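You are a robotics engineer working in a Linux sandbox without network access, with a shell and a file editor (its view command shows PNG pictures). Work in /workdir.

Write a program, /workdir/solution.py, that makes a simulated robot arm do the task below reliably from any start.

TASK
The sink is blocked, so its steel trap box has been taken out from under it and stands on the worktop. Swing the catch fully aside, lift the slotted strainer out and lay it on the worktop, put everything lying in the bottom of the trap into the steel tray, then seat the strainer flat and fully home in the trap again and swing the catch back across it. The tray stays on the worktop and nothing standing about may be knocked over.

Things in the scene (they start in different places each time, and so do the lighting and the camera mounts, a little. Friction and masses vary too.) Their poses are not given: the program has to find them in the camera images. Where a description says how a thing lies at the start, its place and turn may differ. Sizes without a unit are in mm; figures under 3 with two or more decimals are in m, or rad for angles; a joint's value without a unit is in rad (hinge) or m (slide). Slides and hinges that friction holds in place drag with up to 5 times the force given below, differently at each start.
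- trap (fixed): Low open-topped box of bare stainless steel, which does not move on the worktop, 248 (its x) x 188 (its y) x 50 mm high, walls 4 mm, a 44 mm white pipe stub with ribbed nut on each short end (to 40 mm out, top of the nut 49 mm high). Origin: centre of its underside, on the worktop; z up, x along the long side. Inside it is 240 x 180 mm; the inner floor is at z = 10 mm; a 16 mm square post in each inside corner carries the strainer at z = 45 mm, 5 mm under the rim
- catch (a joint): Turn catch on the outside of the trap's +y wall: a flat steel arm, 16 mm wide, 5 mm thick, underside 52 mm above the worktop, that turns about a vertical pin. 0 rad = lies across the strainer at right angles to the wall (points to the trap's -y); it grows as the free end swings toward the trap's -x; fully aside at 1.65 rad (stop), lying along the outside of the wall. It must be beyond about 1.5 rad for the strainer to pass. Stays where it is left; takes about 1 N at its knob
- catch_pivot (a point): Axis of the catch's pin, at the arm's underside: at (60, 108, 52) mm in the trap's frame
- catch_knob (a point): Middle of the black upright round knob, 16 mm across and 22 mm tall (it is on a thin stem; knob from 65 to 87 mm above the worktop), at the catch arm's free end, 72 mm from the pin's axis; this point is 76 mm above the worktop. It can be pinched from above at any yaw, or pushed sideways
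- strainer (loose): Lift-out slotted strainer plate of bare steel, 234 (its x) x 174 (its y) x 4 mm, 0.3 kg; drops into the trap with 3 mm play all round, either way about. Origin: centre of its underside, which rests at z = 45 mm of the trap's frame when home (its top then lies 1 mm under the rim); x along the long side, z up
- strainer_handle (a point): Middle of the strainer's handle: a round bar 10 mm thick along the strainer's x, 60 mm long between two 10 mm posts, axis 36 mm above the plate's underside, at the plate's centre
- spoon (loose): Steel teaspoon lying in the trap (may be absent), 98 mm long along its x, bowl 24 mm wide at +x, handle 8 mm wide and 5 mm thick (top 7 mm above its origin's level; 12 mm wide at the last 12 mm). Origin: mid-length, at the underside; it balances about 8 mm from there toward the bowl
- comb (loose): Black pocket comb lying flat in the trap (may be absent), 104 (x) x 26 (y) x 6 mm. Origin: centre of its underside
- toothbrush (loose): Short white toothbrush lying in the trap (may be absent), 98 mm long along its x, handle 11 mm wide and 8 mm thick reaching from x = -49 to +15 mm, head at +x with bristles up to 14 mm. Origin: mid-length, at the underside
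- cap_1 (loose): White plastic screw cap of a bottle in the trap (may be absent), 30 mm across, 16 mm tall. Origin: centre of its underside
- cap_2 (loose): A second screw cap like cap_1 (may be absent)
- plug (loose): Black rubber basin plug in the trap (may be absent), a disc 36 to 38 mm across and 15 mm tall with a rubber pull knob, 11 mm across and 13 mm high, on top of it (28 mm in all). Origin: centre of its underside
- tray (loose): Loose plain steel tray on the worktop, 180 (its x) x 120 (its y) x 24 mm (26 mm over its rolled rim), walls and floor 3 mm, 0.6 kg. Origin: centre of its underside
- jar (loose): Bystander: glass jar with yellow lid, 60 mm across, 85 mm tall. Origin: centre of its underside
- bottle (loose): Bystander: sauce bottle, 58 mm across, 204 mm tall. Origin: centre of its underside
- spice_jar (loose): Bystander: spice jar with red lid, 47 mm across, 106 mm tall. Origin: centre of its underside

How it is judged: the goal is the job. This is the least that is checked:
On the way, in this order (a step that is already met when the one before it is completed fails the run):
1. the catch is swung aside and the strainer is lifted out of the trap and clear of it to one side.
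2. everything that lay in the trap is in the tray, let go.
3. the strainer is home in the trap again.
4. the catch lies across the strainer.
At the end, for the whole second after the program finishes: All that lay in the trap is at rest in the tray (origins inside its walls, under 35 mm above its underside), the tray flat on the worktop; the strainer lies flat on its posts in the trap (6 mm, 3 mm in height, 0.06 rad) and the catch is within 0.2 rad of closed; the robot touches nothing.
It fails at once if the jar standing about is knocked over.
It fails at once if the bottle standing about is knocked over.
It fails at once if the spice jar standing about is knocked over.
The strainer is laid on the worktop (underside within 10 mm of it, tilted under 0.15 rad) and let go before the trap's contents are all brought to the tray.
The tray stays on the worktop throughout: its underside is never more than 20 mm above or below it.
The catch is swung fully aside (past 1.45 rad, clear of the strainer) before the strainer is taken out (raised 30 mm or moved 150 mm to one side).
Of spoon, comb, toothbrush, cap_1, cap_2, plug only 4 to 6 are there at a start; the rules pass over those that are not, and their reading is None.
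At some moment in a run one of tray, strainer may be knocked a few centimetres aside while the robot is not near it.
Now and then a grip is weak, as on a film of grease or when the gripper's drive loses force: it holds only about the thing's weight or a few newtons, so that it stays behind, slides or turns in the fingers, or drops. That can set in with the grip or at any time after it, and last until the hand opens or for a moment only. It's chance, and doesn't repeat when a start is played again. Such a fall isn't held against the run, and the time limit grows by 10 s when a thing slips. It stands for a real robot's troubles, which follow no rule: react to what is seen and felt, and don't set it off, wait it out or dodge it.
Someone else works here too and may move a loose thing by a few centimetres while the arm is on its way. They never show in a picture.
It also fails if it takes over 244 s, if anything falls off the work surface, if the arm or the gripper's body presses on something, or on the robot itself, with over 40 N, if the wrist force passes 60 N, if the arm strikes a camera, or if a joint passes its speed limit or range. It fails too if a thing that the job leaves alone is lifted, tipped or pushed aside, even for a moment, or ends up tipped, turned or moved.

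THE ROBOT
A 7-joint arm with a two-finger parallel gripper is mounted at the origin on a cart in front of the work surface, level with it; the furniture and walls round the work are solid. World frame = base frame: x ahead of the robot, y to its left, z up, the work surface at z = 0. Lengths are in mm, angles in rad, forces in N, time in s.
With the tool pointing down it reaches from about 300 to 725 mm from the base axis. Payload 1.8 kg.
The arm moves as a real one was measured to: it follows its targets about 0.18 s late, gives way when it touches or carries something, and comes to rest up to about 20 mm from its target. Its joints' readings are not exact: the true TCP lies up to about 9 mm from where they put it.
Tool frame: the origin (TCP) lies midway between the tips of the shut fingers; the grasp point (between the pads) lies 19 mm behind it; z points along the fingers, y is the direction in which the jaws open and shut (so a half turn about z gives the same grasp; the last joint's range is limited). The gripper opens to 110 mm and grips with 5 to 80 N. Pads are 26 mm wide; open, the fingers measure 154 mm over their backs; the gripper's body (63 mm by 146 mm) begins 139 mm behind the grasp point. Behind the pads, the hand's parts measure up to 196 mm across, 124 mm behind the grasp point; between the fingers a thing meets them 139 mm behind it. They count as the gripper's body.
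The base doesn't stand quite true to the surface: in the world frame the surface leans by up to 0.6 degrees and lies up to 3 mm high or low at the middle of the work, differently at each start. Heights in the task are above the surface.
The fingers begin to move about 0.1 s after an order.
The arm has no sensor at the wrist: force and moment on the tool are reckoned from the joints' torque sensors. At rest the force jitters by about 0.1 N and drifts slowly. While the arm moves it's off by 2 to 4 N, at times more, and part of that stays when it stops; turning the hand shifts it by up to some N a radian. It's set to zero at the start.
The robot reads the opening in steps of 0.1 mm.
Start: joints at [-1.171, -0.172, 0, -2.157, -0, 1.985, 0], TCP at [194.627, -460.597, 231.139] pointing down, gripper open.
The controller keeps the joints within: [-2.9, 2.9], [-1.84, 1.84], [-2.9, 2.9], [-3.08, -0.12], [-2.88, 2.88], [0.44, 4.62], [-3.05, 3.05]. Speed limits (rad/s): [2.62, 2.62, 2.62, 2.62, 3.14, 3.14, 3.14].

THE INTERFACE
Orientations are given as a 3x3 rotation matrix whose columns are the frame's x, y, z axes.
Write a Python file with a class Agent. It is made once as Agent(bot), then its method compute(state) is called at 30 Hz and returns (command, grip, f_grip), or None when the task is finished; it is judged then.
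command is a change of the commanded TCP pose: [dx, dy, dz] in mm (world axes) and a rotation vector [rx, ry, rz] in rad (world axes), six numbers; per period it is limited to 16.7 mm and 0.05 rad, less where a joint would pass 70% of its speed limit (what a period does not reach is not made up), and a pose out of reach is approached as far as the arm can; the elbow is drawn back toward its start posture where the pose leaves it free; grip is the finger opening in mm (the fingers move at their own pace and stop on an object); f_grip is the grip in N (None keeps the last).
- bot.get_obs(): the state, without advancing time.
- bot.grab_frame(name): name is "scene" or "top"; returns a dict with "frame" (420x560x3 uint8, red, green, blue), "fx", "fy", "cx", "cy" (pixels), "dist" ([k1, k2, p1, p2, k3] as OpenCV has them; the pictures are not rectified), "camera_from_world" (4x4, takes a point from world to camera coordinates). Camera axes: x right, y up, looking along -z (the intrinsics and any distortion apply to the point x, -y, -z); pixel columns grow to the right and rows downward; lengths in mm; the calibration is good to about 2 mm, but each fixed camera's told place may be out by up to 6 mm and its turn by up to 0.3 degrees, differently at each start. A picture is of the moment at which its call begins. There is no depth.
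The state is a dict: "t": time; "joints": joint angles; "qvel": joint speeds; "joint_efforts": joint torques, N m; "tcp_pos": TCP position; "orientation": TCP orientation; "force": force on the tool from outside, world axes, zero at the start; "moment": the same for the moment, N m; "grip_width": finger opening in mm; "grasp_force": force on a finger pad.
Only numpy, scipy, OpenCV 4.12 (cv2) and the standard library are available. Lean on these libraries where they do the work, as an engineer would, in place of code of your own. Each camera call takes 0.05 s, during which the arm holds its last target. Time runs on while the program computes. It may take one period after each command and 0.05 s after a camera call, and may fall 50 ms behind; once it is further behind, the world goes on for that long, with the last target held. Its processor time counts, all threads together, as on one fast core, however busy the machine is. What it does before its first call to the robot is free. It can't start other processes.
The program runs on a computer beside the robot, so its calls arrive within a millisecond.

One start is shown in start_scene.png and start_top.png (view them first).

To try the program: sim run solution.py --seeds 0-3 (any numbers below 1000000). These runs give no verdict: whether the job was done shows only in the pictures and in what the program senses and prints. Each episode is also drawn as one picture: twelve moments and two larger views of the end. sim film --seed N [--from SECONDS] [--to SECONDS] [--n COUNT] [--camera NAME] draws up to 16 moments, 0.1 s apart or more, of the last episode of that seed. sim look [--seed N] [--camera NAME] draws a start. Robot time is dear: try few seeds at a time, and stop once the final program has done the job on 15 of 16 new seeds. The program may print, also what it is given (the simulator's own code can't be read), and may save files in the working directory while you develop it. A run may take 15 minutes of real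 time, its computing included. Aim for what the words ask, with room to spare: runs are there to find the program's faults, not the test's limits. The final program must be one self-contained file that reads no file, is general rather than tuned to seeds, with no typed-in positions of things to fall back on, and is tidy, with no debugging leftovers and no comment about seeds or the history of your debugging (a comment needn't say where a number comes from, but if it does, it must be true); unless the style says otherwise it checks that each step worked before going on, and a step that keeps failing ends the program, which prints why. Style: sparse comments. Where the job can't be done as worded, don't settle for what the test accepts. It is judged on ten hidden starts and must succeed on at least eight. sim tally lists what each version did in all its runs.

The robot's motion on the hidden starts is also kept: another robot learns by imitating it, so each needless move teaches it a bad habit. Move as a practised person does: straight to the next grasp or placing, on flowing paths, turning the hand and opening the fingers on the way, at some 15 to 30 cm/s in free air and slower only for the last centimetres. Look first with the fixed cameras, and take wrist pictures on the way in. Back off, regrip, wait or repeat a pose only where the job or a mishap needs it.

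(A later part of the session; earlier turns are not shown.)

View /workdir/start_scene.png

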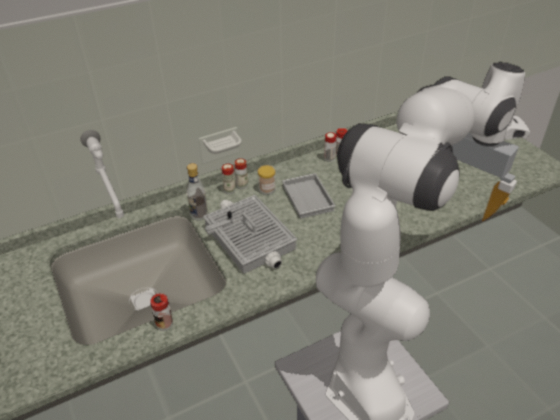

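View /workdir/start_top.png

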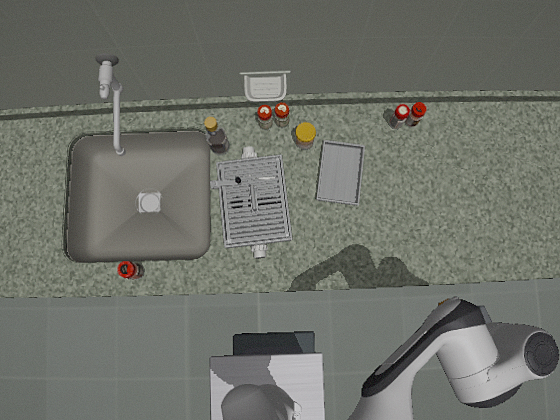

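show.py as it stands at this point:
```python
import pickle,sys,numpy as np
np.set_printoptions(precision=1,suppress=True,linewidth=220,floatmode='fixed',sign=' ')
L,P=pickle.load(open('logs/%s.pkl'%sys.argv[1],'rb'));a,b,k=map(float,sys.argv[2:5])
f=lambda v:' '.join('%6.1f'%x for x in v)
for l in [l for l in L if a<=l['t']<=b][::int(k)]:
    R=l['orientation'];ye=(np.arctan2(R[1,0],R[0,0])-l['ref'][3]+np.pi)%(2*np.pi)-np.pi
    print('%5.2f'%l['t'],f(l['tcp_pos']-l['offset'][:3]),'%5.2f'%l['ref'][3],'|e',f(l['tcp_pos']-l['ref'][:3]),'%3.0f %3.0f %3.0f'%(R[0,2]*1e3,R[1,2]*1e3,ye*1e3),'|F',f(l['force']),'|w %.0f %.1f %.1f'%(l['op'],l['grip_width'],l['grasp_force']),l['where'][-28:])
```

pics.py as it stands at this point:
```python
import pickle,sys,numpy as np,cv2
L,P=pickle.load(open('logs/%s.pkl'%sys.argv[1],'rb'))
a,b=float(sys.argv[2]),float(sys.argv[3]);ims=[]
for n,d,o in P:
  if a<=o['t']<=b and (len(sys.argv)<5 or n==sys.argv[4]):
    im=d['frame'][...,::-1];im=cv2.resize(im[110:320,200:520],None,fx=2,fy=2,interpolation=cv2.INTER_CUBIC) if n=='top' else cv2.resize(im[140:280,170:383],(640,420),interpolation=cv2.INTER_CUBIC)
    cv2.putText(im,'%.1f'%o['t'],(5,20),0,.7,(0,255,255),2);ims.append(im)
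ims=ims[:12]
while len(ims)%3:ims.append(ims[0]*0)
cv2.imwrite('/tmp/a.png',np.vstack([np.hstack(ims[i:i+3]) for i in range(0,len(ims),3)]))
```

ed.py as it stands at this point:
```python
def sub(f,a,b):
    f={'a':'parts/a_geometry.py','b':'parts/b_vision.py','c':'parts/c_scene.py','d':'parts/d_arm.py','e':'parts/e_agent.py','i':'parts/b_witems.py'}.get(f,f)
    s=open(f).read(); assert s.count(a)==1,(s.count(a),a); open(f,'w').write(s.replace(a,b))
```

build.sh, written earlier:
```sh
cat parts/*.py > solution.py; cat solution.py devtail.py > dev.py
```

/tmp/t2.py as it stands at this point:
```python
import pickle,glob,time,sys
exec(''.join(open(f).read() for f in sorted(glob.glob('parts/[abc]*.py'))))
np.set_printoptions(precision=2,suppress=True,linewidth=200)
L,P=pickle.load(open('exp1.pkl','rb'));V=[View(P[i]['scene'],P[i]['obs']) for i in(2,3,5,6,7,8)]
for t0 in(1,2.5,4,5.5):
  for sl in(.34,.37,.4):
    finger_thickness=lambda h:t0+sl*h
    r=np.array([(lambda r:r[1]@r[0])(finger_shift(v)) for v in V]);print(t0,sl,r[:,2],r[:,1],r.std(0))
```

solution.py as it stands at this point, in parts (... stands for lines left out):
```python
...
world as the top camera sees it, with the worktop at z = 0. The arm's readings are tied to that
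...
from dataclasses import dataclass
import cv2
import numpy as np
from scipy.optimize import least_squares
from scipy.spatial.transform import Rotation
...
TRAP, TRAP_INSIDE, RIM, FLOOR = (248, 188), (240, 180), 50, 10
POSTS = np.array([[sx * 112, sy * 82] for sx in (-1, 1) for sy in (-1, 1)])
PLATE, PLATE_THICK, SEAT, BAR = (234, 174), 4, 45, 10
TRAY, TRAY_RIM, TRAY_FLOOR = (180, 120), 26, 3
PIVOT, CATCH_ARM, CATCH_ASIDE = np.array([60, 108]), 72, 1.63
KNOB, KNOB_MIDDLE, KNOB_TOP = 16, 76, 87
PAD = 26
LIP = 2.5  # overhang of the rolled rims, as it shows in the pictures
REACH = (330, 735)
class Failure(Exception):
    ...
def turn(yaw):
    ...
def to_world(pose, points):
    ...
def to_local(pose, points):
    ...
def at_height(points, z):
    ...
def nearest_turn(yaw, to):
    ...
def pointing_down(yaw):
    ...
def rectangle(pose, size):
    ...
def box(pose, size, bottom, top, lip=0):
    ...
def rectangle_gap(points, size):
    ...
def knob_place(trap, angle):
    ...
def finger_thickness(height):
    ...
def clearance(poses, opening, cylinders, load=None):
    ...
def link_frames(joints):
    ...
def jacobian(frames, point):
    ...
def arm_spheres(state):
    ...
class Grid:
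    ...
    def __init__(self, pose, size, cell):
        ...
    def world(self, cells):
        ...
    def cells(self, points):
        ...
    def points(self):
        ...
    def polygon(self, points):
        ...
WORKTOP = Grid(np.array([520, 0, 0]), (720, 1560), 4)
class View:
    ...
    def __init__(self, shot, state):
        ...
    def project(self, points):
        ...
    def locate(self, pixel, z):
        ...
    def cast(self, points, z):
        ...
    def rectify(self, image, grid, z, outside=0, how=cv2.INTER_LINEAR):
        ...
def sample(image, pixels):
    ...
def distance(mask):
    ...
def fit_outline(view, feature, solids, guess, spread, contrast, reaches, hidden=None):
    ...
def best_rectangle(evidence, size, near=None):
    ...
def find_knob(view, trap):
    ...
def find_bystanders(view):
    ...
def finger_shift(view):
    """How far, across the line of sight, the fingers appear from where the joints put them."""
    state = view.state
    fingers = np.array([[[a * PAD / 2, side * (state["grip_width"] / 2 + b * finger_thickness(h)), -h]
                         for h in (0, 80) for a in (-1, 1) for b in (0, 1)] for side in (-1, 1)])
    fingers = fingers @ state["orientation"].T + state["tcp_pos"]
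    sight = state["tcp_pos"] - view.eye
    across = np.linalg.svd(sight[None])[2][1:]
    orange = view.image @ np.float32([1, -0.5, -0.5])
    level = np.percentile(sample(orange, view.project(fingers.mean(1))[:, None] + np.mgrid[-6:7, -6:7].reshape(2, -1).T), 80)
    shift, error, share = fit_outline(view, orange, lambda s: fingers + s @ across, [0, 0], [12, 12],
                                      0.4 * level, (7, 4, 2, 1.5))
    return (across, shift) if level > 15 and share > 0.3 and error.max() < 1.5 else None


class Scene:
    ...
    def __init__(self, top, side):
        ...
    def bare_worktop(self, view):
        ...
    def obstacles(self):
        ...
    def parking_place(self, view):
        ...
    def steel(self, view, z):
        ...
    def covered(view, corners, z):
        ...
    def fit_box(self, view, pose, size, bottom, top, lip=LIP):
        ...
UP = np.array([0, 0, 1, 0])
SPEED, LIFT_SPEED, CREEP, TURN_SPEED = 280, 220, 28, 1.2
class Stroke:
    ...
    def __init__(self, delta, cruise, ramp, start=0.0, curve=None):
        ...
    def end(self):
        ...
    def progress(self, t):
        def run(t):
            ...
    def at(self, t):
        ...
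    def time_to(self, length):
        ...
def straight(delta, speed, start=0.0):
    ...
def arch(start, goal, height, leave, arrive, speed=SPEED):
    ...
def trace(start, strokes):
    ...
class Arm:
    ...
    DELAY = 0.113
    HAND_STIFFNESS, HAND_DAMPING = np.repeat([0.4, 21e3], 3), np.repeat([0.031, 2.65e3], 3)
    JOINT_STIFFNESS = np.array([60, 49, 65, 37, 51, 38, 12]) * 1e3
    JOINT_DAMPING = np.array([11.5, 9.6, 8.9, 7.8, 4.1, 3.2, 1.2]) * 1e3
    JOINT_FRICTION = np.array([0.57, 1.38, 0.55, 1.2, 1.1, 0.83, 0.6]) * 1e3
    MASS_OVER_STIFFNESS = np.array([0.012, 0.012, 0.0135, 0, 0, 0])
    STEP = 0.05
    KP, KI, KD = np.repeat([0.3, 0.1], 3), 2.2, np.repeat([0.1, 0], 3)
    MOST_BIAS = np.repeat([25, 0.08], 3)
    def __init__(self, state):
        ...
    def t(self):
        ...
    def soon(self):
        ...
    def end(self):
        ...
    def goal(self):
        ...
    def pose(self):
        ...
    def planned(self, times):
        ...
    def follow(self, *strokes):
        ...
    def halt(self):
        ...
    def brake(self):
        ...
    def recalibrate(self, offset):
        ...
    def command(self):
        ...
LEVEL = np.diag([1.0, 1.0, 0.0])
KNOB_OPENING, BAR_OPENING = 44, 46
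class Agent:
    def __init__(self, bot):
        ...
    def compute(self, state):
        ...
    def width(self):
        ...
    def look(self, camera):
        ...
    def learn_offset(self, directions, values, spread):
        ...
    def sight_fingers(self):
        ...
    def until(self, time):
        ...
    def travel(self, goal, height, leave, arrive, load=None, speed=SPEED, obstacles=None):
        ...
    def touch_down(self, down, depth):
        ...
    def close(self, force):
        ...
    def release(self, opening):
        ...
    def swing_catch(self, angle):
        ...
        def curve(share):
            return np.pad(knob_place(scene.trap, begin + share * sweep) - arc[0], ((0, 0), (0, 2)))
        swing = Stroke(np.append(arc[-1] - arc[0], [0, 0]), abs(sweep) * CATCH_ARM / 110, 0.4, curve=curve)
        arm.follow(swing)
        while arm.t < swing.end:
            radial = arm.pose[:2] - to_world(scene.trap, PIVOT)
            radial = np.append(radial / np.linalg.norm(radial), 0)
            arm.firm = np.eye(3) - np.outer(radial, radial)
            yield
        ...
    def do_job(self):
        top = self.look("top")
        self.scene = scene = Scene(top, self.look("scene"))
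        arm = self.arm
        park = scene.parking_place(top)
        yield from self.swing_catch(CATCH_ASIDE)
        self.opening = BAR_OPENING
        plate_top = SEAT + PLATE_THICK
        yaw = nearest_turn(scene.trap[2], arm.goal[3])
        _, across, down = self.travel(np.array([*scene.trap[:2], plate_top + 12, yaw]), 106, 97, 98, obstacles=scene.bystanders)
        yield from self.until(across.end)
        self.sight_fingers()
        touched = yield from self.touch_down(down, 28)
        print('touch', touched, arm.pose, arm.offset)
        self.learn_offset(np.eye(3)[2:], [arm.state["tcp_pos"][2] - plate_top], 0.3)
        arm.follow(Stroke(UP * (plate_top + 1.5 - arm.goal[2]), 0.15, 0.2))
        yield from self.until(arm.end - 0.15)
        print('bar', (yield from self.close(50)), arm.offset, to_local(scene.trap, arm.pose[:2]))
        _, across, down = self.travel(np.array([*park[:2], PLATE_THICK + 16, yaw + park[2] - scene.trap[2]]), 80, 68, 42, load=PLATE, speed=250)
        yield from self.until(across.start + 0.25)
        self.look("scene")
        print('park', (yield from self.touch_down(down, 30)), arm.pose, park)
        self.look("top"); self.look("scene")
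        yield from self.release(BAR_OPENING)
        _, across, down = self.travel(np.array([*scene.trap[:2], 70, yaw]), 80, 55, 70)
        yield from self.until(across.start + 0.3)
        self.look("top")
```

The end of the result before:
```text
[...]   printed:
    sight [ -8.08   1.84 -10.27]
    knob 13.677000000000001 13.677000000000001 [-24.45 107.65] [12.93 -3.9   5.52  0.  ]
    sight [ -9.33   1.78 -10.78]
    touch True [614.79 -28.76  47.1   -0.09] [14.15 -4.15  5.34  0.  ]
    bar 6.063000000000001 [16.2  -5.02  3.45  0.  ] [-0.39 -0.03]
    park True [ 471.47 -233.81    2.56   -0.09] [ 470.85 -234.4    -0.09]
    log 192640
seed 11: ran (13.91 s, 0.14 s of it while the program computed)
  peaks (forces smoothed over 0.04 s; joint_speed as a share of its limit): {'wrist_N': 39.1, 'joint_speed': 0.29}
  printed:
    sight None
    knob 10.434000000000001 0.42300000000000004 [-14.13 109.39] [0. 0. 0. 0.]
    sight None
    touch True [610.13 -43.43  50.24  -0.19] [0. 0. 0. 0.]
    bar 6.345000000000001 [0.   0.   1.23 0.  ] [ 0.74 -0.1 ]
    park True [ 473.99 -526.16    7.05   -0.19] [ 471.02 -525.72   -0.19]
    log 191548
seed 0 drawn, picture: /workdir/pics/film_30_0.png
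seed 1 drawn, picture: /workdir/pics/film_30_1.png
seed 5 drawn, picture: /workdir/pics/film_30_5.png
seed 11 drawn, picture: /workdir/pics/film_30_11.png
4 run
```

```bash
cd /workdir; python3 show.py 191857 2.4 12 2;  python3 pics.py 191548 1 20
```

View /tmp/a.png

```text
 2.41  558.8 -132.0  171.7 -0.30 |e   -0.1   -1.3   -0.1   3  -2  -0 |F   -8.1   -1.5   -0.3 |w 44 44.0 0.0 swing_catch/until
 2.52  573.5 -105.4  142.3 -0.25 |e   -0.1   -1.8   -0.0   2   3  -0 |F   -7.4   -1.4    1.0 |w 44 44.0 0.0 swing_catch/until
 2.59  582.3  -96.6  126.9 -0.22 |e   -0.2   -1.0   -0.8   1   7  -1 |F   -7.4   -0.6   -1.6 |w 44 44.0 0.0 swing_catch/until
 2.66  587.4  -90.2  112.1 -0.21 |e   -1.2   -0.1   -1.0  -1  11  -2 |F   -8.7   -1.0   -0.2 |w 44 44.0 0.0 swing_catch/until
 2.73  590.7  -87.4   97.7 -0.20 |e   -1.4   -0.3   -0.8  -2  10  -2 |F   -8.4   -1.4   -1.1 |w 44 44.0 0.0 swing_catch/until
 2.79  592.9  -87.4   85.0 -0.20 |e   -1.3   -0.5   -0.7  -4   9  -2 |F   -8.5   -1.1   -0.9 |w 44 44.0 0.0 swing_catch/until
 2.86  595.2  -89.0   75.5 -0.20 |e   -1.3    0.5   -0.6  -5   9  -3 |F   -9.2   -1.8   -1.3 |w 44 44.0 0.0 swing_catch/until
 2.92  598.0  -90.5   69.0 -0.20 |e   -1.0    1.9   -0.7  -4   9  -4 |F   -7.1   -2.1   -1.4 |w 44 44.0 0.0 swing_catch/until
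 2.99  599.3  -91.5   64.7 -0.20 |e   -0.7    2.1   -1.3  -3   9  -5 |F   -8.2   -1.4   -1.5 |w 44 44.0 0.0 swing_catch/until
 3.06  599.4  -92.7   62.8 -0.20 |e   -0.6    1.0   -1.5  -3   7  -6 |F   -6.2   -1.4   -2.0 |w 0 44.0 0.0 swing_catch/close
 3.12  599.3  -93.7   62.8 -0.20 |e   -0.8    0.0   -1.2  -4   4  -6 |F   -7.6   -2.4   -1.2 |w 0 44.0 0.0 swing_catch/close
 3.19  599.7  -93.7   62.8 -0.20 |e   -0.4    0.0   -1.2  -3   2  -5 |F   -7.8   -2.7   -0.5 |w 0 29.8 0.0 swing_catch/close
 3.26  601.2  -89.8   62.8 -0.20 |e    1.2    3.9   -1.2   0   6  -5 |F  -11.4   -9.5    2.1 |w 0 14.0 9.9 swing_catch/close
 3.33  600.9  -90.8   62.8 -0.20 |e    0.9    2.9   -1.2  -0  -0  -1 |F   -8.1    1.1   -0.8 |w 0 13.7 10.0 swing_catch
 3.39  601.0  -90.5   62.8 -0.20 |e    0.9    3.2   -1.2  -0  -1  -0 |F   -8.6   -1.2    1.3 |w 0 13.7 10.0 swing_catch
 3.46  601.0  -90.6   62.8 -0.20 |e    0.9    3.1   -1.2  -1  -3   0 |F   -8.9   -0.0    0.2 |w 0 13.7 10.0 swing_catch
 3.52  601.0  -90.6   62.9 -0.20 |e    1.0    3.1   -1.1  -1  -4   0 |F   -8.8   -0.2   -0.7 |w 0 13.7 10.0 swing_catch
 3.59  600.7  -90.5   62.9 -0.20 |e    1.3    3.0   -1.1  -0  -3  -2 |F   -6.9   -0.7   -2.0 |w 0 13.7 10.0 swing_catch
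 3.66  600.1  -90.2   62.9 -0.20 |e    2.4    2.6   -1.1   3  -2  -5 |F   -5.8   -2.4   -2.2 |w 0 13.7 10.0 swing_catch
 3.73  597.9  -89.3   63.0 -0.20 |e    3.7    2.1   -1.0   9  -0  -7 |F   -5.0   -2.7   -3.0 |w 0 13.7 10.0 swing_catch
 3.79  593.8  -87.5   63.1 -0.20 |e    4.6    1.4   -0.9  13  -1  -9 |F   -4.5   -3.8   -2.9 |w 0 13.7 10.0 swing_catch
 3.86  588.0  -84.8   63.2 -0.20 |e    4.7    0.6   -0.8  13  -2  -7 |F   -5.4   -4.2   -3.2 |w 0 13.7 10.0 swing_catch
 3.92  581.2  -80.9   63.2 -0.20 |e    3.7    0.2   -0.8  10  -5  -3 |F   -6.5   -3.2   -4.1 |w 0 13.7 10.0 swing_catch
 3.99  574.2  -76.1   63.2 -0.20 |e    2.2    0.0   -0.8   4  -6   2 |F   -6.8   -3.9   -3.2 |w 0 13.7 10.0 swing_catch
 4.06  568.3  -71.1   63.2 -0.20 |e    1.2   -0.4   -0.8  -2  -8   3 |F   -6.9   -4.0   -3.9 |w 0 13.7 10.0 swing_catch
 4.12  563.6  -66.2   63.2 -0.20 |e    0.7   -1.5   -0.8  -5  -9   3 |F   -6.6   -6.8   -3.4 |w 0 13.7 10.0 swing_catch
 4.19  559.4  -61.2   63.1 -0.20 |e    0.2   -2.8   -0.9  -6 -10   3 |F   -8.1   -5.9   -3.5 |w 0 13.7 10.0 swing_catch
 4.26  555.4  -55.5   63.1 -0.20 |e   -0.8   -3.8   -0.9  -8 -10   1 |F   -7.3   -7.3   -3.4 |w 0 13.7 10.0 swing_catch
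 4.33  551.7  -49.0   63.1 -0.20 |e   -2.2   -4.3   -0.9 -10 -10   0 |F  -10.7   -6.2   -3.5 |w 0 13.7 10.0 swing_catch
 4.39  548.5  -42.1   63.1 -0.20 |e   -3.8   -4.6   -0.9 -12  -9  -0 |F  -10.3   -6.2   -3.0 |w 0 13.7 10.0 swing_catch
 4.46  546.1  -35.1   63.1 -0.20 |e   -5.4   -4.8   -0.9 -14  -9  -1 |F  -10.2   -6.8   -1.0 |w 0 13.7 10.0 swing_catch
 4.53  544.4  -28.2   63.0 -0.20 |e   -6.9   -5.2   -1.0 -15  -9  -1 |F  -11.9   -6.5   -0.3 |w 0 13.7 10.0 swing_catch
 4.59  543.3  -21.9   63.0 -0.20 |e   -8.5   -5.3   -1.0 -16  -7  -1 |F  -12.3   -5.7   -1.2 |w 0 13.7 10.0 swing_catch
 4.66  542.7  -16.5   63.0 -0.20 |e   -9.9   -4.7   -1.0 -17  -5  -0 |F  -11.8   -5.2   -1.9 |w 0 13.7 10.0 swing_catch
 4.72  542.9  -12.4   63.1 -0.20 |e  -10.4   -3.6   -0.9 -16  -3   1 |F  -10.8   -4.5   -2.0 |w 0 13.7 10.0 swing_catch
 4.79  543.5   -9.9   63.1 -0.20 |e  -10.1   -2.5   -0.9 -13  -1   1 |F  -11.6   -4.7   -1.8 |w 0 13.7 10.0 swing_catch
 4.86  543.7   -9.0   63.1 -0.20 |e  -10.0   -1.8   -0.9 -10  -0   1 |F  -10.8   -5.5   -2.0 |w 0 13.7 10.0 swing_catch
 4.92  543.7   -9.0   63.1 -0.20 |e   -9.9   -1.8   -0.9  -7  -1   2 |F  -10.7   -5.0   -2.2 |w 44 13.7 10.0 swing_catch/release/until
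 4.99  543.8   -8.9   63.1 -0.20 |e   -9.9   -1.7   -0.9  -5  -3   3 |F  -11.0   -5.5   -2.5 |w 46 13.7 10.0 until
 5.06  545.3   -7.3   63.6 -0.20 |e   -8.3   -0.1   -0.4  -0  -1   3 |F   -7.8   -3.7   -0.8 |w 46 27.9 0.0 until
 5.12  547.5   -4.7   64.6 -0.20 |e   -6.1    2.5    0.6   5  -0   6 |F   -8.5   -2.3   -1.3 |w 46 41.0 0.0 until
 5.19  549.8   -3.6   66.3 -0.20 |e   -3.9    3.6    2.1   8  -1   8 |F   -9.7   -2.9   -0.3 |w 46 44.8 0.0 until
 5.26  552.0   -3.8   69.4 -0.20 |e   -1.6    3.4    2.9  10  -0   6 |F   -8.4   -2.8   -2.0 |w 46 45.7 0.0 until
 5.33  553.3   -4.0   76.2 -0.20 |e   -0.4    3.2    2.7   9   3  -2 |F   -9.0   -1.4   -4.4 |w 46 46.0 0.0 until
 5.39  554.0   -4.8   86.5 -0.20 |e    0.3    2.4    1.9   9   6  -5 |F   -7.3   -1.5   -1.7 |w 46 46.0 0.0 until
 5.46  554.8   -8.2   96.9 -0.20 |e    1.3    0.5    1.1  12   5  -4 |F   -8.3   -0.0    0.1 |w 46 46.0 0.0 until
 5.53  555.1  -15.6  104.1 -0.20 |e    2.1   -1.7    0.9  17   1  -1 |F   -8.0   -1.0    1.2 |w 46 46.0 0.0 until
 5.59  554.0  -26.3  107.6 -0.20 |e    1.9   -2.2    1.7  18  -3   1 |F   -9.3   -0.4    0.8 |w 46 46.0 0.0 until
 5.66  551.8  -39.4  108.4 -0.20 |e    1.1   -0.4    2.4  14  -4   2 |F   -6.9   -1.0   -0.4 |w 46 46.0 0.0 until
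 5.72  549.4  -54.6  108.5 -0.20 |e    0.3    2.2    2.5   9  -1   1 |F   -7.2   -1.1    0.9 |w 46 46.0 0.0 until
 5.79  547.3  -71.9  108.5 -0.20 |e    0.0    3.4    2.5   6   1   0 |F   -7.8   -1.4   -1.1 |w 46 46.0 0.0 until
 5.86  546.1  -89.7  108.4 -0.20 |e    0.4    2.9    2.4   4   1  -2 |F   -7.5   -3.4    0.2 |w 46 46.0 0.0 until
 5.92  544.9 -104.0  107.2 -0.20 |e    0.4    2.2    1.4   3   0  -4 |F   -8.0   -3.8    0.5 |w 46 46.0 0.0 until
 5.99  544.2 -112.7  102.7 -0.20 |e    0.6    2.2   -0.4   3  -0  -6 |F   -8.3   -2.6    1.6 |w 46 46.0 0.0 until
 6.06  544.5 -116.3   94.1 -0.20 |e    1.2    2.5   -1.3   5  -0  -6 |F   -7.7   -2.5    0.6 |w 46 46.0 0.0 until
 6.12  544.0 -116.9   82.9 -0.20 |e    0.8    2.7   -0.9   3   1  -5 |F   -7.9   -2.6   -0.9 |w 46 46.0 0.0 until
 6.24  540.4 -116.5   67.4 -0.20 |e   -1.2    2.6    1.5  -7   4  -3 |F   -8.8   -2.1   -2.3 |w 46 46.0 0.0 touch_down
 6.31  540.1 -116.6   63.2 -0.20 |e   -1.5    2.6    1.4 -10   5  -3 |F   -8.7   -1.3   -0.7 |w 46 46.0 0.0 touch_down
 6.38  541.0 -116.8   61.4 -0.20 |e   -0.6    2.4    0.1  -8   5  -3 |F   -7.3   -1.6   -0.2 |w 46 46.0 0.0 touch_down
 6.44  542.2 -117.1   60.7 -0.20 |e    0.5    2.1   -0.4  -4   4  -3 |F   -8.3   -1.8   -0.1 |w 46 46.0 0.0 touch_down
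 6.51  542.8 -117.4   60.3 -0.20 |e    0.8    1.9   -0.0  -1   4  -3 |F   -9.1   -1.9    0.6 |w 46 46.0 0.0 touch_down
 6.58  543.3 -117.8   59.6 -0.20 |e    0.6    1.6    0.7   1   3  -4 |F   -8.8   -1.4    0.3 |w 46 46.0 0.0 touch_down
 6.64  543.6 -118.1   58.2 -0.20 |e    0.5    1.5    1.2   2   3  -4 |F   -8.9   -1.4    0.5 |w 46 46.0 0.0 touch_down
 6.71  544.0 -118.3   56.2 -0.20 |e    0.8    1.3    1.2   2   3  -5 |F   -7.8   -0.8   -0.1 |w 46 46.0 0.0 touch_down
 6.78  544.1 -118.5   53.9 -0.20 |e    1.0    1.1    0.7   2   4  -5 |F   -9.2   -1.6   -0.3 |w 46 46.0 0.0 touch_down
 6.84  544.2 -118.6   51.6 -0.20 |e    1.0    1.0    0.3   1   4  -5 |F   -9.2   -1.3    1.6 |w 46 46.0 1.9 touch_down
 6.91  544.4 -118.7   51.4 -0.20 |e    1.3    0.9    1.9   2   4  -5 |F   -9.8   -0.9    6.5 |w 46 46.0 2.8 touch_down
 6.97  547.1 -120.1   48.9 -0.20 |e    1.5    0.8   -0.1   3   3  -5 |F  -10.2   -0.7    6.0 |w 46 46.0 2.8 until
 7.04  547.2 -120.1   48.8 -0.20 |e    1.6    0.8   -0.2   3   3  -5 |F  -10.8   -1.1    7.7 |w 46 46.0 4.5 until
 7.11  547.6 -120.1   49.7 -0.20 |e    2.0    0.8    0.7   5   2  -5 |F   -9.6   -1.0    0.4 |w 46 46.0 0.1 until
 7.17  547.6 -120.2   49.8 -0.20 |e    2.0    0.7    0.7   5   2  -5 |F   -8.5   -1.0    0.3 |w 46 46.0 0.0 until
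 7.24  546.6 -119.9   49.5 -0.20 |e    1.7    0.7    0.0   4   2  -5 |F   -6.8   -1.3   -0.6 |w 46 46.0 0.6 until
 7.31  545.9 -119.6   49.9 -0.20 |e    1.9    0.4   -0.2   4   2  -4 |F   -7.7   -2.5   -1.2 |w 0 46.0 0.0 close
 7.38  545.5 -119.4   50.3 -0.20 |e    2.2    0.3   -0.1   4   2  -4 |F   -7.9   -2.4   -0.7 |w 0 46.0 0.0 close
 7.44  545.4 -119.3   50.3 -0.20 |e    2.2    0.3   -0.2   4   2  -4 |F   -7.7   -2.9   -1.6 |w 0 41.2 0.0 close
 7.51  545.3 -119.1   50.2 -0.20 |e    2.1    0.5   -0.3   3   2  -4 |F   -7.1   -2.2   -1.2 |w 0 20.0 0.0 close
 7.58  545.1 -119.0   50.2 -0.20 |e    2.0    0.6   -0.3   2   1  -2 |F   -7.3   -1.7   -0.3 |w 0 6.1 50.0 close
 7.64  545.1 -119.0   50.2 -0.20 |e    1.9    0.6   -0.3   2   0  -2 |F   -7.1   -1.3   -0.5 |w 0 6.1 50.0 until
 7.71  545.1 -119.0   50.2 -0.20 |e    2.0    0.6   -0.3   2   0  -2 |F   -7.3   -1.8   -0.4 |w 0 6.1 50.0 until
 7.78  545.1 -119.0   50.2 -0.20 |e    2.0    0.6   -0.3   2   0  -1 |F   -7.0   -0.9   -0.5 |w 0 6.1 50.0 until
 7.84  544.9 -119.0   50.3 -0.20 |e    1.7    0.6   -0.3   2   0   1 |F   -6.3   -1.6   -3.6 |w 0 6.1 50.0 until
 7.91  542.4 -118.9   51.4 -0.20 |e   -0.8    0.7   -1.2  -5   1   1 |F   -6.7   -1.3   -5.3 |w 0 6.1 50.0 until
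 7.97  540.2 -119.3   55.7 -0.20 |e   -2.9    0.5   -2.7 -11   2   3 |F   -8.4   -1.7   -5.8 |w 0 6.1 50.0 until
 8.04  540.3 -121.8   63.3 -0.20 |e   -2.6   -0.6   -4.3 -13   1   7 |F   -7.4    0.2   -3.6 |w 0 6.1 50.0 until
 8.11  541.2 -127.1   70.3 -0.20 |e   -1.2   -1.9   -5.1  -9  -1  11 |F   -7.3   -0.7   -2.2 |w 0 6.1 50.0 until
 8.22  539.4 -142.2   76.1 -0.20 |e   -0.7   -2.4   -3.9  -2  -5  14 |F   -9.0   -0.1   -2.3 |w 0 6.1 50.0 touch_down/until
 8.29  536.6 -153.8   77.3 -0.20 |e   -1.6   -1.2   -2.7  -1  -4  12 |F   -8.1   -2.9   -3.0 |w 0 6.1 50.0 touch_down/until
 8.36  533.2 -166.5   78.3 -0.20 |e   -2.7    1.3   -1.7  -3  -3  10 |F   -8.6   -0.7   -3.8 |w 0 6.1 50.0 touch_down/until
 8.43  530.5 -181.7   79.1 -0.20 |e   -3.0    2.5   -0.9  -4  -1   9 |F   -8.2   -0.8   -3.0 |w 0 6.1 50.0 touch_down/until
 8.49  528.6 -199.3   79.4 -0.20 |e   -2.5    1.4   -0.6  -4   0   7 |F   -8.5   -0.6   -2.9 |w 0 6.1 50.0 touch_down/until
 8.56  526.7 -217.9   79.2 -0.20 |e   -1.8   -0.8   -0.8  -3   0   4 |F   -8.7   -2.0   -2.8 |w 0 6.1 50.0 touch_down/until
 8.62  524.4 -235.7   78.6 -0.20 |e   -1.7   -2.1   -1.4  -2  -0   2 |F   -9.1   -2.9   -4.1 |w 0 6.1 50.0 touch_down/until
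 8.69  521.7 -252.1   78.1 -0.20 |e   -1.9   -2.0   -1.9  -3  -0   0 |F   -8.7   -2.1   -3.6 |w 0 6.1 50.0 touch_down/until
 8.76  519.2 -267.7   78.0 -0.20 |e   -1.9   -1.1   -2.0  -4   0  -0 |F   -7.6   -2.0   -4.4 |w 0 6.1 50.0 touch_down/until
 8.82  517.2 -283.5   78.5 -0.20 |e   -1.4   -0.5   -1.5  -4   1  -0 |F   -8.3   -1.1   -4.3 |w 0 6.1 50.0 touch_down/until
 8.89  515.6 -299.9   78.9 -0.20 |e   -0.6   -0.4   -1.1  -3   2  -0 |F   -8.6   -1.5   -3.3 |w 0 6.1 50.0 touch_down/until
 8.96  513.6 -316.7   79.2 -0.20 |e   -0.1   -0.7   -0.8  -2   2  -0 |F   -8.5   -2.7   -3.3 |w 0 6.1 50.0 touch_down/until
 9.03  511.2 -333.3   79.1 -0.20 |e   -0.0   -0.8   -0.9  -1   2  -0 |F   -8.8   -2.7   -3.9 |w 0 6.1 50.0 touch_down/until
 9.09  508.6 -349.7   78.9 -0.20 |e   -0.2   -0.7   -1.1  -1   2  -1 |F   -8.4   -1.2   -3.6 |w 0 6.1 50.0 touch_down/until
 9.16  506.1 -365.9   79.0 -0.20 |e   -0.1   -0.4   -1.0  -1   2  -1 |F   -8.1   -1.3   -3.6 |w 0 6.1 50.0 touch_down/until
 9.22  504.0 -382.1   79.2 -0.20 |e    0.2   -0.2   -0.8  -1   2  -1 |F   -9.6   -1.8   -2.6 |w 0 6.1 50.0 touch_down/until
 9.29  502.0 -398.6   79.4 -0.20 |e    0.6   -0.1   -0.6  -1   2  -1 |F   -6.7   -2.2   -4.6 |w 0 6.1 50.0 touch_down/until
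 9.36  499.7 -415.1   79.5 -0.20 |e    0.9   -0.2   -0.5   0   2  -1 |F   -7.2   -0.5   -4.0 |w 0 6.1 50.0 touch_down/until
 9.43  497.2 -431.6   79.5 -0.20 |e    0.8   -0.2   -0.5   0   2  -1 |F   -9.5   -1.7   -3.3 |w 0 6.1 50.0 touch_down/until
 9.49  494.6 -448.1   79.4 -0.20 |e    0.7   -0.2   -0.6   0   2  -1 |F   -8.5   -1.0   -4.0 |w 0 6.1 50.0 touch_down/until
 9.56  492.2 -464.6   79.6 -0.20 |e    0.7   -0.2   -0.4   0   2  -1 |F   -8.7   -1.9   -3.7 |w 0 6.1 50.0 touch_down/until
 9.62  489.8 -481.2   79.7 -0.20 |e    0.8   -0.3   -0.3   0   2  -1 |F   -7.6   -0.8   -3.3 |w 0 6.1 50.0 touch_down/until
 9.69  487.4 -497.5   79.7 -0.20 |e    0.9   -0.3   -0.3   0   1  -1 |F   -7.7   -2.6   -3.8 |w 0 6.1 50.0 touch_down/until
 9.76  485.1 -512.9   78.6 -0.20 |e    0.9   -0.4   -1.1   1  -0  -2 |F   -8.1   -2.7   -2.0 |w 0 6.1 50.0 touch_down/until
 9.82  482.9 -526.0   73.9 -0.20 |e    0.7   -0.5   -2.6   3  -4  -2 |F   -7.5   -4.0   -1.2 |w 0 6.1 50.0 touch_down
 9.89  480.3 -535.2   64.8 -0.20 |e   -0.5    0.1   -3.3   2  -4  -2 |F   -9.7   -4.1   -0.7 |w 0 6.1 50.0 touch_down
 9.96  478.5 -541.3   52.5 -0.20 |e   -1.4    0.4   -2.7   1  -6  -2 |F   -9.6   -4.7   -3.2 |w 0 6.1 50.0 touch_down
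10.03  477.4 -544.2   39.8 -0.20 |e   -1.9    0.9   -1.0  -1  -4  -1 |F   -9.4   -1.9   -5.1 |w 0 6.1 50.0 touch_down
10.09  477.1 -544.7   28.8 -0.20 |e   -2.0    1.5    0.3  -4  -2  -2 |F   -8.3   -1.6   -3.6 |w 0 6.1 50.0 touch_down
10.16  477.4 -544.2   21.1 -0.20 |e   -1.7    2.1    0.4  -6   1  -1 |F   -8.4   -2.1   -4.6 |w 0 6.1 50.0 touch_down
10.22  478.0 -543.8   16.3 -0.20 |e   -1.1    2.5   -0.6  -7   3   0 |F   -8.4   -3.0   -4.6 |w 0 6.1 50.0 touch_down
10.29  478.8 -543.9   13.3 -0.20 |e   -0.4    2.4   -1.7  -5   3   0 |F   -7.9   -2.1   -3.6 |w 0 6.1 50.0 touch_down
10.36  479.4 -544.3   11.6 -0.20 |e    0.2    2.0   -1.6  -3   2   0 |F   -8.6   -2.7   -2.6 |w 0 6.1 50.0 touch_down
10.43  479.7 -544.8   10.7 -0.20 |e    0.6    1.5   -0.5  -1   2  -1 |F   -8.3   -1.5   -2.9 |w 0 6.1 50.0 touch_down
10.49  479.9 -545.4   10.2 -0.20 |e    0.8    0.9    0.8   0   1  -1 |F   -8.5   -1.1   -3.2 |w 0 6.1 50.0 touch_down
10.56  480.1 -545.8    9.1 -0.20 |e    1.0    0.5    1.6   2   1  -2 |F   -8.8   -1.5   -2.5 |w 0 6.1 50.0 touch_down
10.62  480.3 -545.9    7.4 -0.20 |e    1.2    0.4    1.7   3   0  -2 |F   -8.3   -2.1   -2.2 |w 0 6.1 50.0 touch_down
10.69  480.5 -545.8    5.1 -0.20 |e    1.4    0.5    1.3   3   1  -2 |F   -7.7   -1.5   -2.6 |w 0 6.1 50.0 touch_down
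10.86  480.9 -546.0    4.3 -0.20 |e    1.7    0.3    0.1   4   0  -2 |F   -9.3   -1.2    2.0 |w 46 6.1 50.0 release/until
10.93  480.9 -546.0    4.3 -0.20 |e    1.8    0.3    0.2   5   1  -2 |F   -9.1   -1.5    0.3 |w 46 6.1 50.0 until
10.99  481.0 -546.2    4.7 -0.20 |e    1.8    0.1    0.6   5  -0  -2 |F   -8.5   -1.4   -0.3 |w 46 20.3 0.0 until
11.06  481.1 -546.6    5.7 -0.20 |e    2.0   -0.3    1.5   5  -1  -1 |F   -8.4   -2.3   -0.1 |w 46 38.9 0.0 until
11.12  481.4 -547.1    7.1 -0.20 |e    2.3   -0.8    2.8   6  -3   0 |F   -9.0   -2.6   -1.8 |w 46 44.3 0.0 until
11.19  481.2 -546.9   10.4 -0.20 |e    2.1   -0.6    4.2   5  -3   1 |F   -8.8   -1.9   -3.2 |w 46 45.5 0.0 until
11.26  480.4 -546.0   17.4 -0.20 |e    1.3    0.3    5.1   3  -1   2 |F   -9.4   -2.4   -2.5 |w 46 45.8 0.0 until
11.32  479.9 -545.5   28.5 -0.20 |e    0.8    0.8    5.4   1   1   4 |F   -9.7   -2.9   -3.2 |w 46 46.0 0.0 until
11.39  480.2 -545.5   41.9 -0.20 |e    1.1    0.7    4.8   1   1   5 |F   -7.7   -2.6   -1.2 |w 46 46.0 0.0 until
11.46  480.8 -544.3   55.4 -0.20 |e    1.5    0.8    3.6   3  -0   6 |F   -7.5   -3.7   -0.8 |w 46 46.0 0.0 until
11.53  481.3 -540.6   67.1 -0.20 |e    1.5    0.9    2.1   6  -1   3 |F   -8.5   -2.7    0.9 |w 46 46.0 0.0 until
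11.59  481.5 -533.7   75.4 -0.20 |e    0.6    0.8    1.0   7  -2   1 |F   -8.8   -3.3    1.7 |w 46 46.0 0.0 until
11.71  483.0 -512.3   81.7 -0.20 |e   -1.1    0.9    1.8   3  -1  -3 |F   -7.6   -3.8   -0.4 |w 46 46.0 0.0
```

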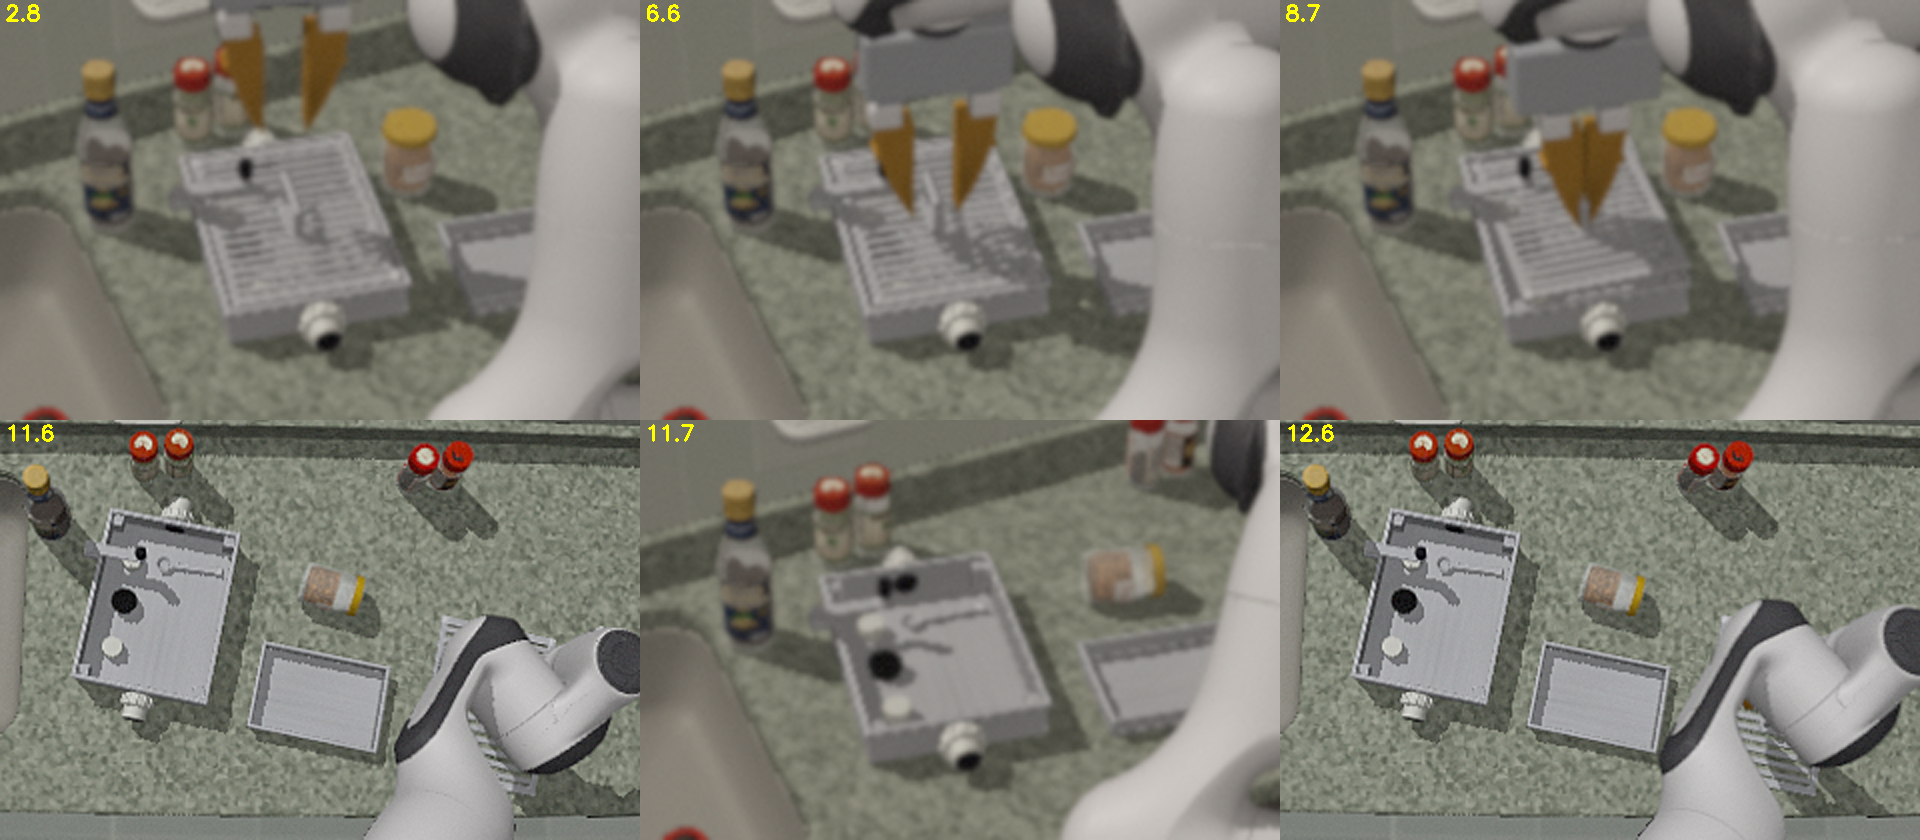

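```bash
cd /workdir; cat > /tmp/t2.py <<'E'
import pickle,glob,time,sys
exec(''.join(open(f).read() for f in sorted(glob.glob('parts/[abc]*.py'))))
np.set_printoptions(precision=2,suppress=True,linewidth=200)
fo=fit_outline
def fit_outline(view,feat,solids,*a,**k):
    r=fo(view,feat,solids,*a,**k)
    if DBG:
        print(r,a[2]);u=view.project(view.state['tcp_pos']+[0,0,40])[0];M=np.array([[6,0,200-6*u[0]],[0,6,200-6*u[1]]])
        im=cv2.cvtColor(cv2.warpAffine((feat*3+30).clip(0,255).astype(np.uint8),M,(400,400)),8)
        for v,c in(([0,0],(255,0,0)),(r[0],(0,0,255))):
          for s in solids(np.array(v)): cv2.polylines(im,[cv2.convexHull((view.project(s)@M[:,:2].T+M[:,2]).round().astype(np.int32))],True,c)
        ims.append(im)
    return r
ims=[]
for f in sorted(glob.glob('logs/*')):
    L,P=pickle.load(open(f,'rb'));DBG=0;s=Scene(View(*P[0][1:]),View(*P[1][1:]));DBG=1;print(f,s.side_shift)
    for n,d,o in [p for p in P[2:] if p[0]=='scene'][:2]:
        v=View(d,o);v.eye-=s.side_shift;finger_shift(v)
cv2.imwrite('/tmp/a.png',np.vstack([np.hstack(ims[i::2]) for i in range(2)]))
E
python3 /tmp/t2.py
```

View /tmp/a.png

```text
logs/190734.pkl [ 2.66 -0.51  2.68]
(array([  6.35, -12.44]), array([0.61, 1.27]), np.float64(0.4358974358974359)) 23.498203
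(array([  5.67, -11.99]), array([0.56, 1.23]), np.float64(0.6438356164383562)) 23.387968
logs/191548.pkl [ 0.71  1.76 -0.1 ]
(array([ -1.58, -15.97]), array([0.56, 1.52]), np.float64(0.6216216216216216)) 20.635157
(array([ -0.65, -15.23]), array([0.59, 1.52]), np.float64(0.6571428571428571)) 21.071875
logs/191857.pkl [-8.31 -4.59 -5.56]
(array([ 5.67, -8.43]), array([0.57, 1.34]), np.float64(0.5866666666666667)) 16.360392
(array([  5.3 , -10.07]), array([0.61, 1.36]), np.float64(0.5555555555555556)) 16.394218
logs/192640.pkl [7.08 5.07 4.81]
(array([  0.42, -13.19]), array([0.64, 1.49]), np.float64(0.47297297297297297)) 21.21469
(array([  0.12, -14.36]), array([0.63, 1.41]), np.float64(0.5211267605633803)) 21.603594
logs/192971.pkl [-3.23  5.38 -5.46]
(array([ 4.74, -9.7 ]), array([0.61, 1.49]), np.float64(0.49333333333333335)) 21.662813
(array([ 5.27, -9.68]), array([0.71, 1.49]), np.float64(0.4142857142857143)) 19.815313
```

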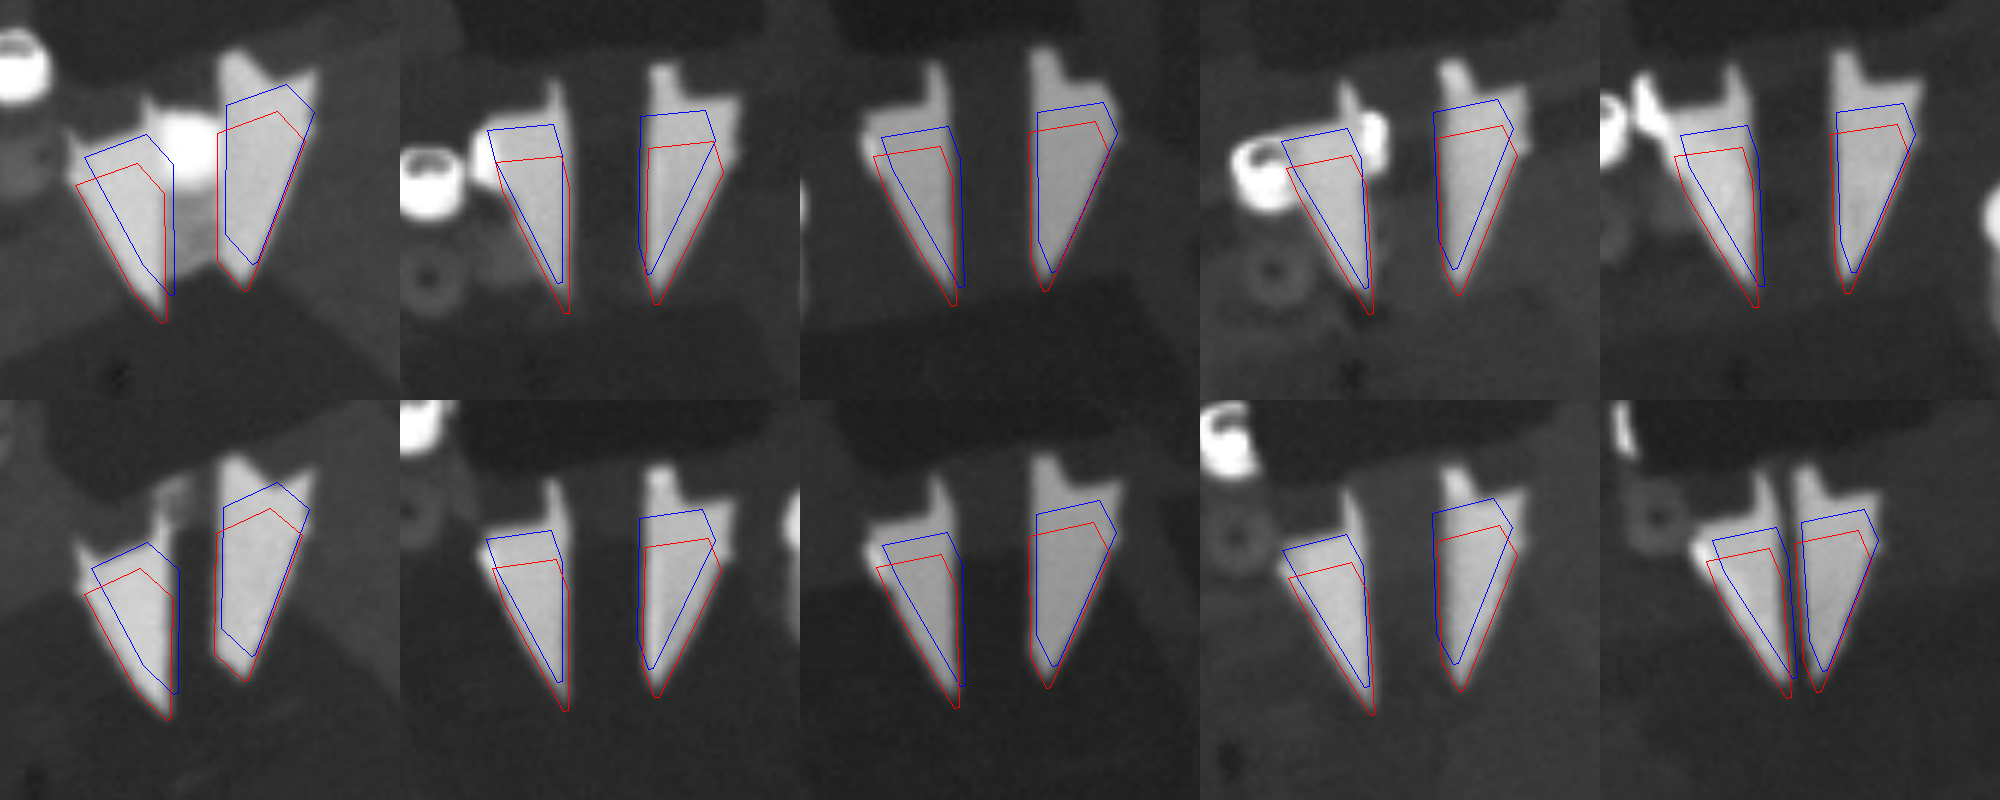

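```bash
cd /workdir; python3 - <<'E'
from ed import sub
sub('b','error.max() < 1.5','error.max() < 3')
sub('e',"""            radial = np.append(radial / np.linalg.norm(radial), 0)
            arm.firm = np.eye(3) - np.outer(radial, radial)
""","""            jaw = pointing_down(yaw)[:, 1]
            arm.firm = np.eye(3) - np.outer(jaw, jaw) * (jaw[:2] @ radial) ** 2 / (radial @ radial)
""")
sub('e',"""        self.look("top")
""" if False else """        yield from self.until(across.start + 0.3)
        self.look("top")
""","""        yield from self.until(across.start + 0.3)
        self.look("top")
        yield from self.until(arm.end)
        self.look("top")
        self.opening = 36
        for spot, dyaw in (((-20, -92), 0), ((-122, -55), 1.57 if int(scene.trap[0]) % 2 else -1.57)):
            _, across, down = self.travel(np.array([*to_world(scene.trap, spot), 39, yaw + dyaw]), 75, 62, 64)
            while arm.t < across.end:
                yield from self.until(arm.t + 0.2)
                self.look("scene")
            yield from self.until(arm.end + 0.3)
            self.look("scene")
            p0 = arm.pose
            w = yield from self.close(25)
            yield from self.until(arm.t + 0.4)
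            print('WALL', spot, w, arm.t, to_local(scene.trap, p0[:2]), to_local(scene.trap, arm.pose[:2]), arm.state['force'])
            yield from self.release(36)
        yield from self.until(arm.t + 0.3)
""")
E
sh build.sh; sim run dev.py --seeds 14,17,20,23 2>&1 | tail -60
```

```text
seed 14: ran (22.02 s, 0.14 s of it while the program computed)
  peaks (forces smoothed over 0.04 s; joint_speed as a share of its limit): {'wrist_N': 8.69, 'joint_speed': 0.45}
  printed:
    sight [-1.85  8.85 -6.51]
    knob 13.677000000000001 13.677000000000001 [ -8.32 106.75] [  4.88 -10.12   3.41   0.  ]
    sight [-5.46  9.05 -9.82]
    touch True [526.62 -42.52  49.51   0.14] [  9.21 -11.55   2.63   0.  ]
    bar 6.063000000000001 [  8.7  -11.3    3.14   0.  ] [0.59 0.12]
    park True [ 487.63 -513.94    7.64   -0.24] [ 485.66 -514.6    -0.24]
    WALL (-20, -92) 1.8330000000000002 16.975 [-18.97 -92.54] [-18.92 -91.62] [-0.38  1.22  1.47]
    WALL (-122, -55) 1.8330000000000002 20.325 [-122.    -54.26] [-123.55  -54.49] [-1.67  1.28  0.95]
    log 190869
seed 17: ran (19.42 s, 0.14 s of it while the program computed)
  peaks (forces smoothed over 0.04 s; joint_speed as a share of its limit): {'wrist_N': 9.88, 'joint_speed': 0.45}
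  printed:
    sight [ -6.39   9.33 -12.33]
    knob 13.677000000000001 13.677000000000001 [-20.09 103.52] [ 11.87 -12.33   6.5    0.  ]
    sight [ -5.89   8.   -10.31]
    touch True [ 507.28 -166.67   45.99   -0.06] [ 10.59 -11.19   6.62   0.  ]
    bar 6.063000000000001 [ 13.54 -12.9    3.63   0.  ] [-0.61  2.75]
    park True [440.61  48.68   7.05  -0.05] [440.32  48.35  -0.05]
    WALL (-20, -92) 1.8330000000000002 14.375 [-20.28 -91.74] [-19.67 -87.93] [-3.68 -0.66  1.76]
    WALL (-122, -55) 1.974 17.6917 [-122.71  -56.03] [-125.51  -56.  ] [-0.87  1.43  1.78]
    log 188910
seed 20: ran (21.67 s, 0.15 s of it while the program computed)
  peaks (forces smoothed over 0.04 s; joint_speed as a share of its limit): {'wrist_N': 8.86, 'joint_speed': 0.45}; upsets: ['tray was moved 26 mm at 8.7 s']
  printed:
    sight [ -9.91  -1.28 -10.56]
    knob 13.677000000000001 13.677000000000001 [-18.9  104.48] [14.75 -1.17  5.68  0.  ]
    sight [-9.09 -2.7  -8.14]
    touch True [551.27 -76.35  47.63   0.  ] [12.93  0.26  5.9   0.  ]
    bar 6.063000000000001 [14.37 -0.44  4.54  0.  ] [-0.5   1.23]
    park True [ 409.33 -604.65    8.78   -1.56] [ 407.69 -605.1    -1.56]
    WALL (-20, -92) 1.8330000000000002 16.65 [-19.05 -91.45] [-18.86 -89.74] [-4.97 -3.42  1.04]
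    WALL (-122, -55) 1.974 19.9667 [-121.85  -53.54] [-129.77  -53.74] [ -2.32 -11.55   1.82]
    log 195166
seed 23: ran (21.17 s, 0.15 s of it while the program computed)
  peaks (forces smoothed over 0.04 s; joint_speed as a share of its limit): {'wrist_N': 8.29, 'joint_speed': 0.5}; upsets: ['tray was moved 27 mm at 1.4 s']
  printed:
    sight [-7.2   3.03 -9.34]
    knob 13.677000000000001 13.677000000000001 [-20.57 106.8 ] [11.42 -5.12  4.89  0.  ]
    sight [-8.36  1.8  -9.13]
    touch True [516.39 -76.89  50.1   -0.17] [12.09 -4.58  4.78  0.  ]
    bar 6.063000000000001 [11.   -4.03  5.87  0.  ] [2.4  1.34]
    park True [ 473.93 -566.53    9.22   -0.16] [ 472.35 -567.38   -0.16]
    WALL (-20, -92) 1.974 16.1167 [-19.02 -91.86] [-18.88 -90.14] [-6.9   6.37  0.75]
    WALL (-122, -55) 1.974 19.4667 [-122.5   -54.85] [-129.1   -54.35] [-15.78  -0.53   1.91]
    log 192479
seed 14 drawn, picture: /workdir/pics/film_34_14.png
seed 17 drawn, picture: /workdir/pics/film_34_17.png
seed 20 drawn, picture: /workdir/pics/film_34_20.png
seed 23 drawn, picture: /workdir/pics/film_34_23.png
4 run
```

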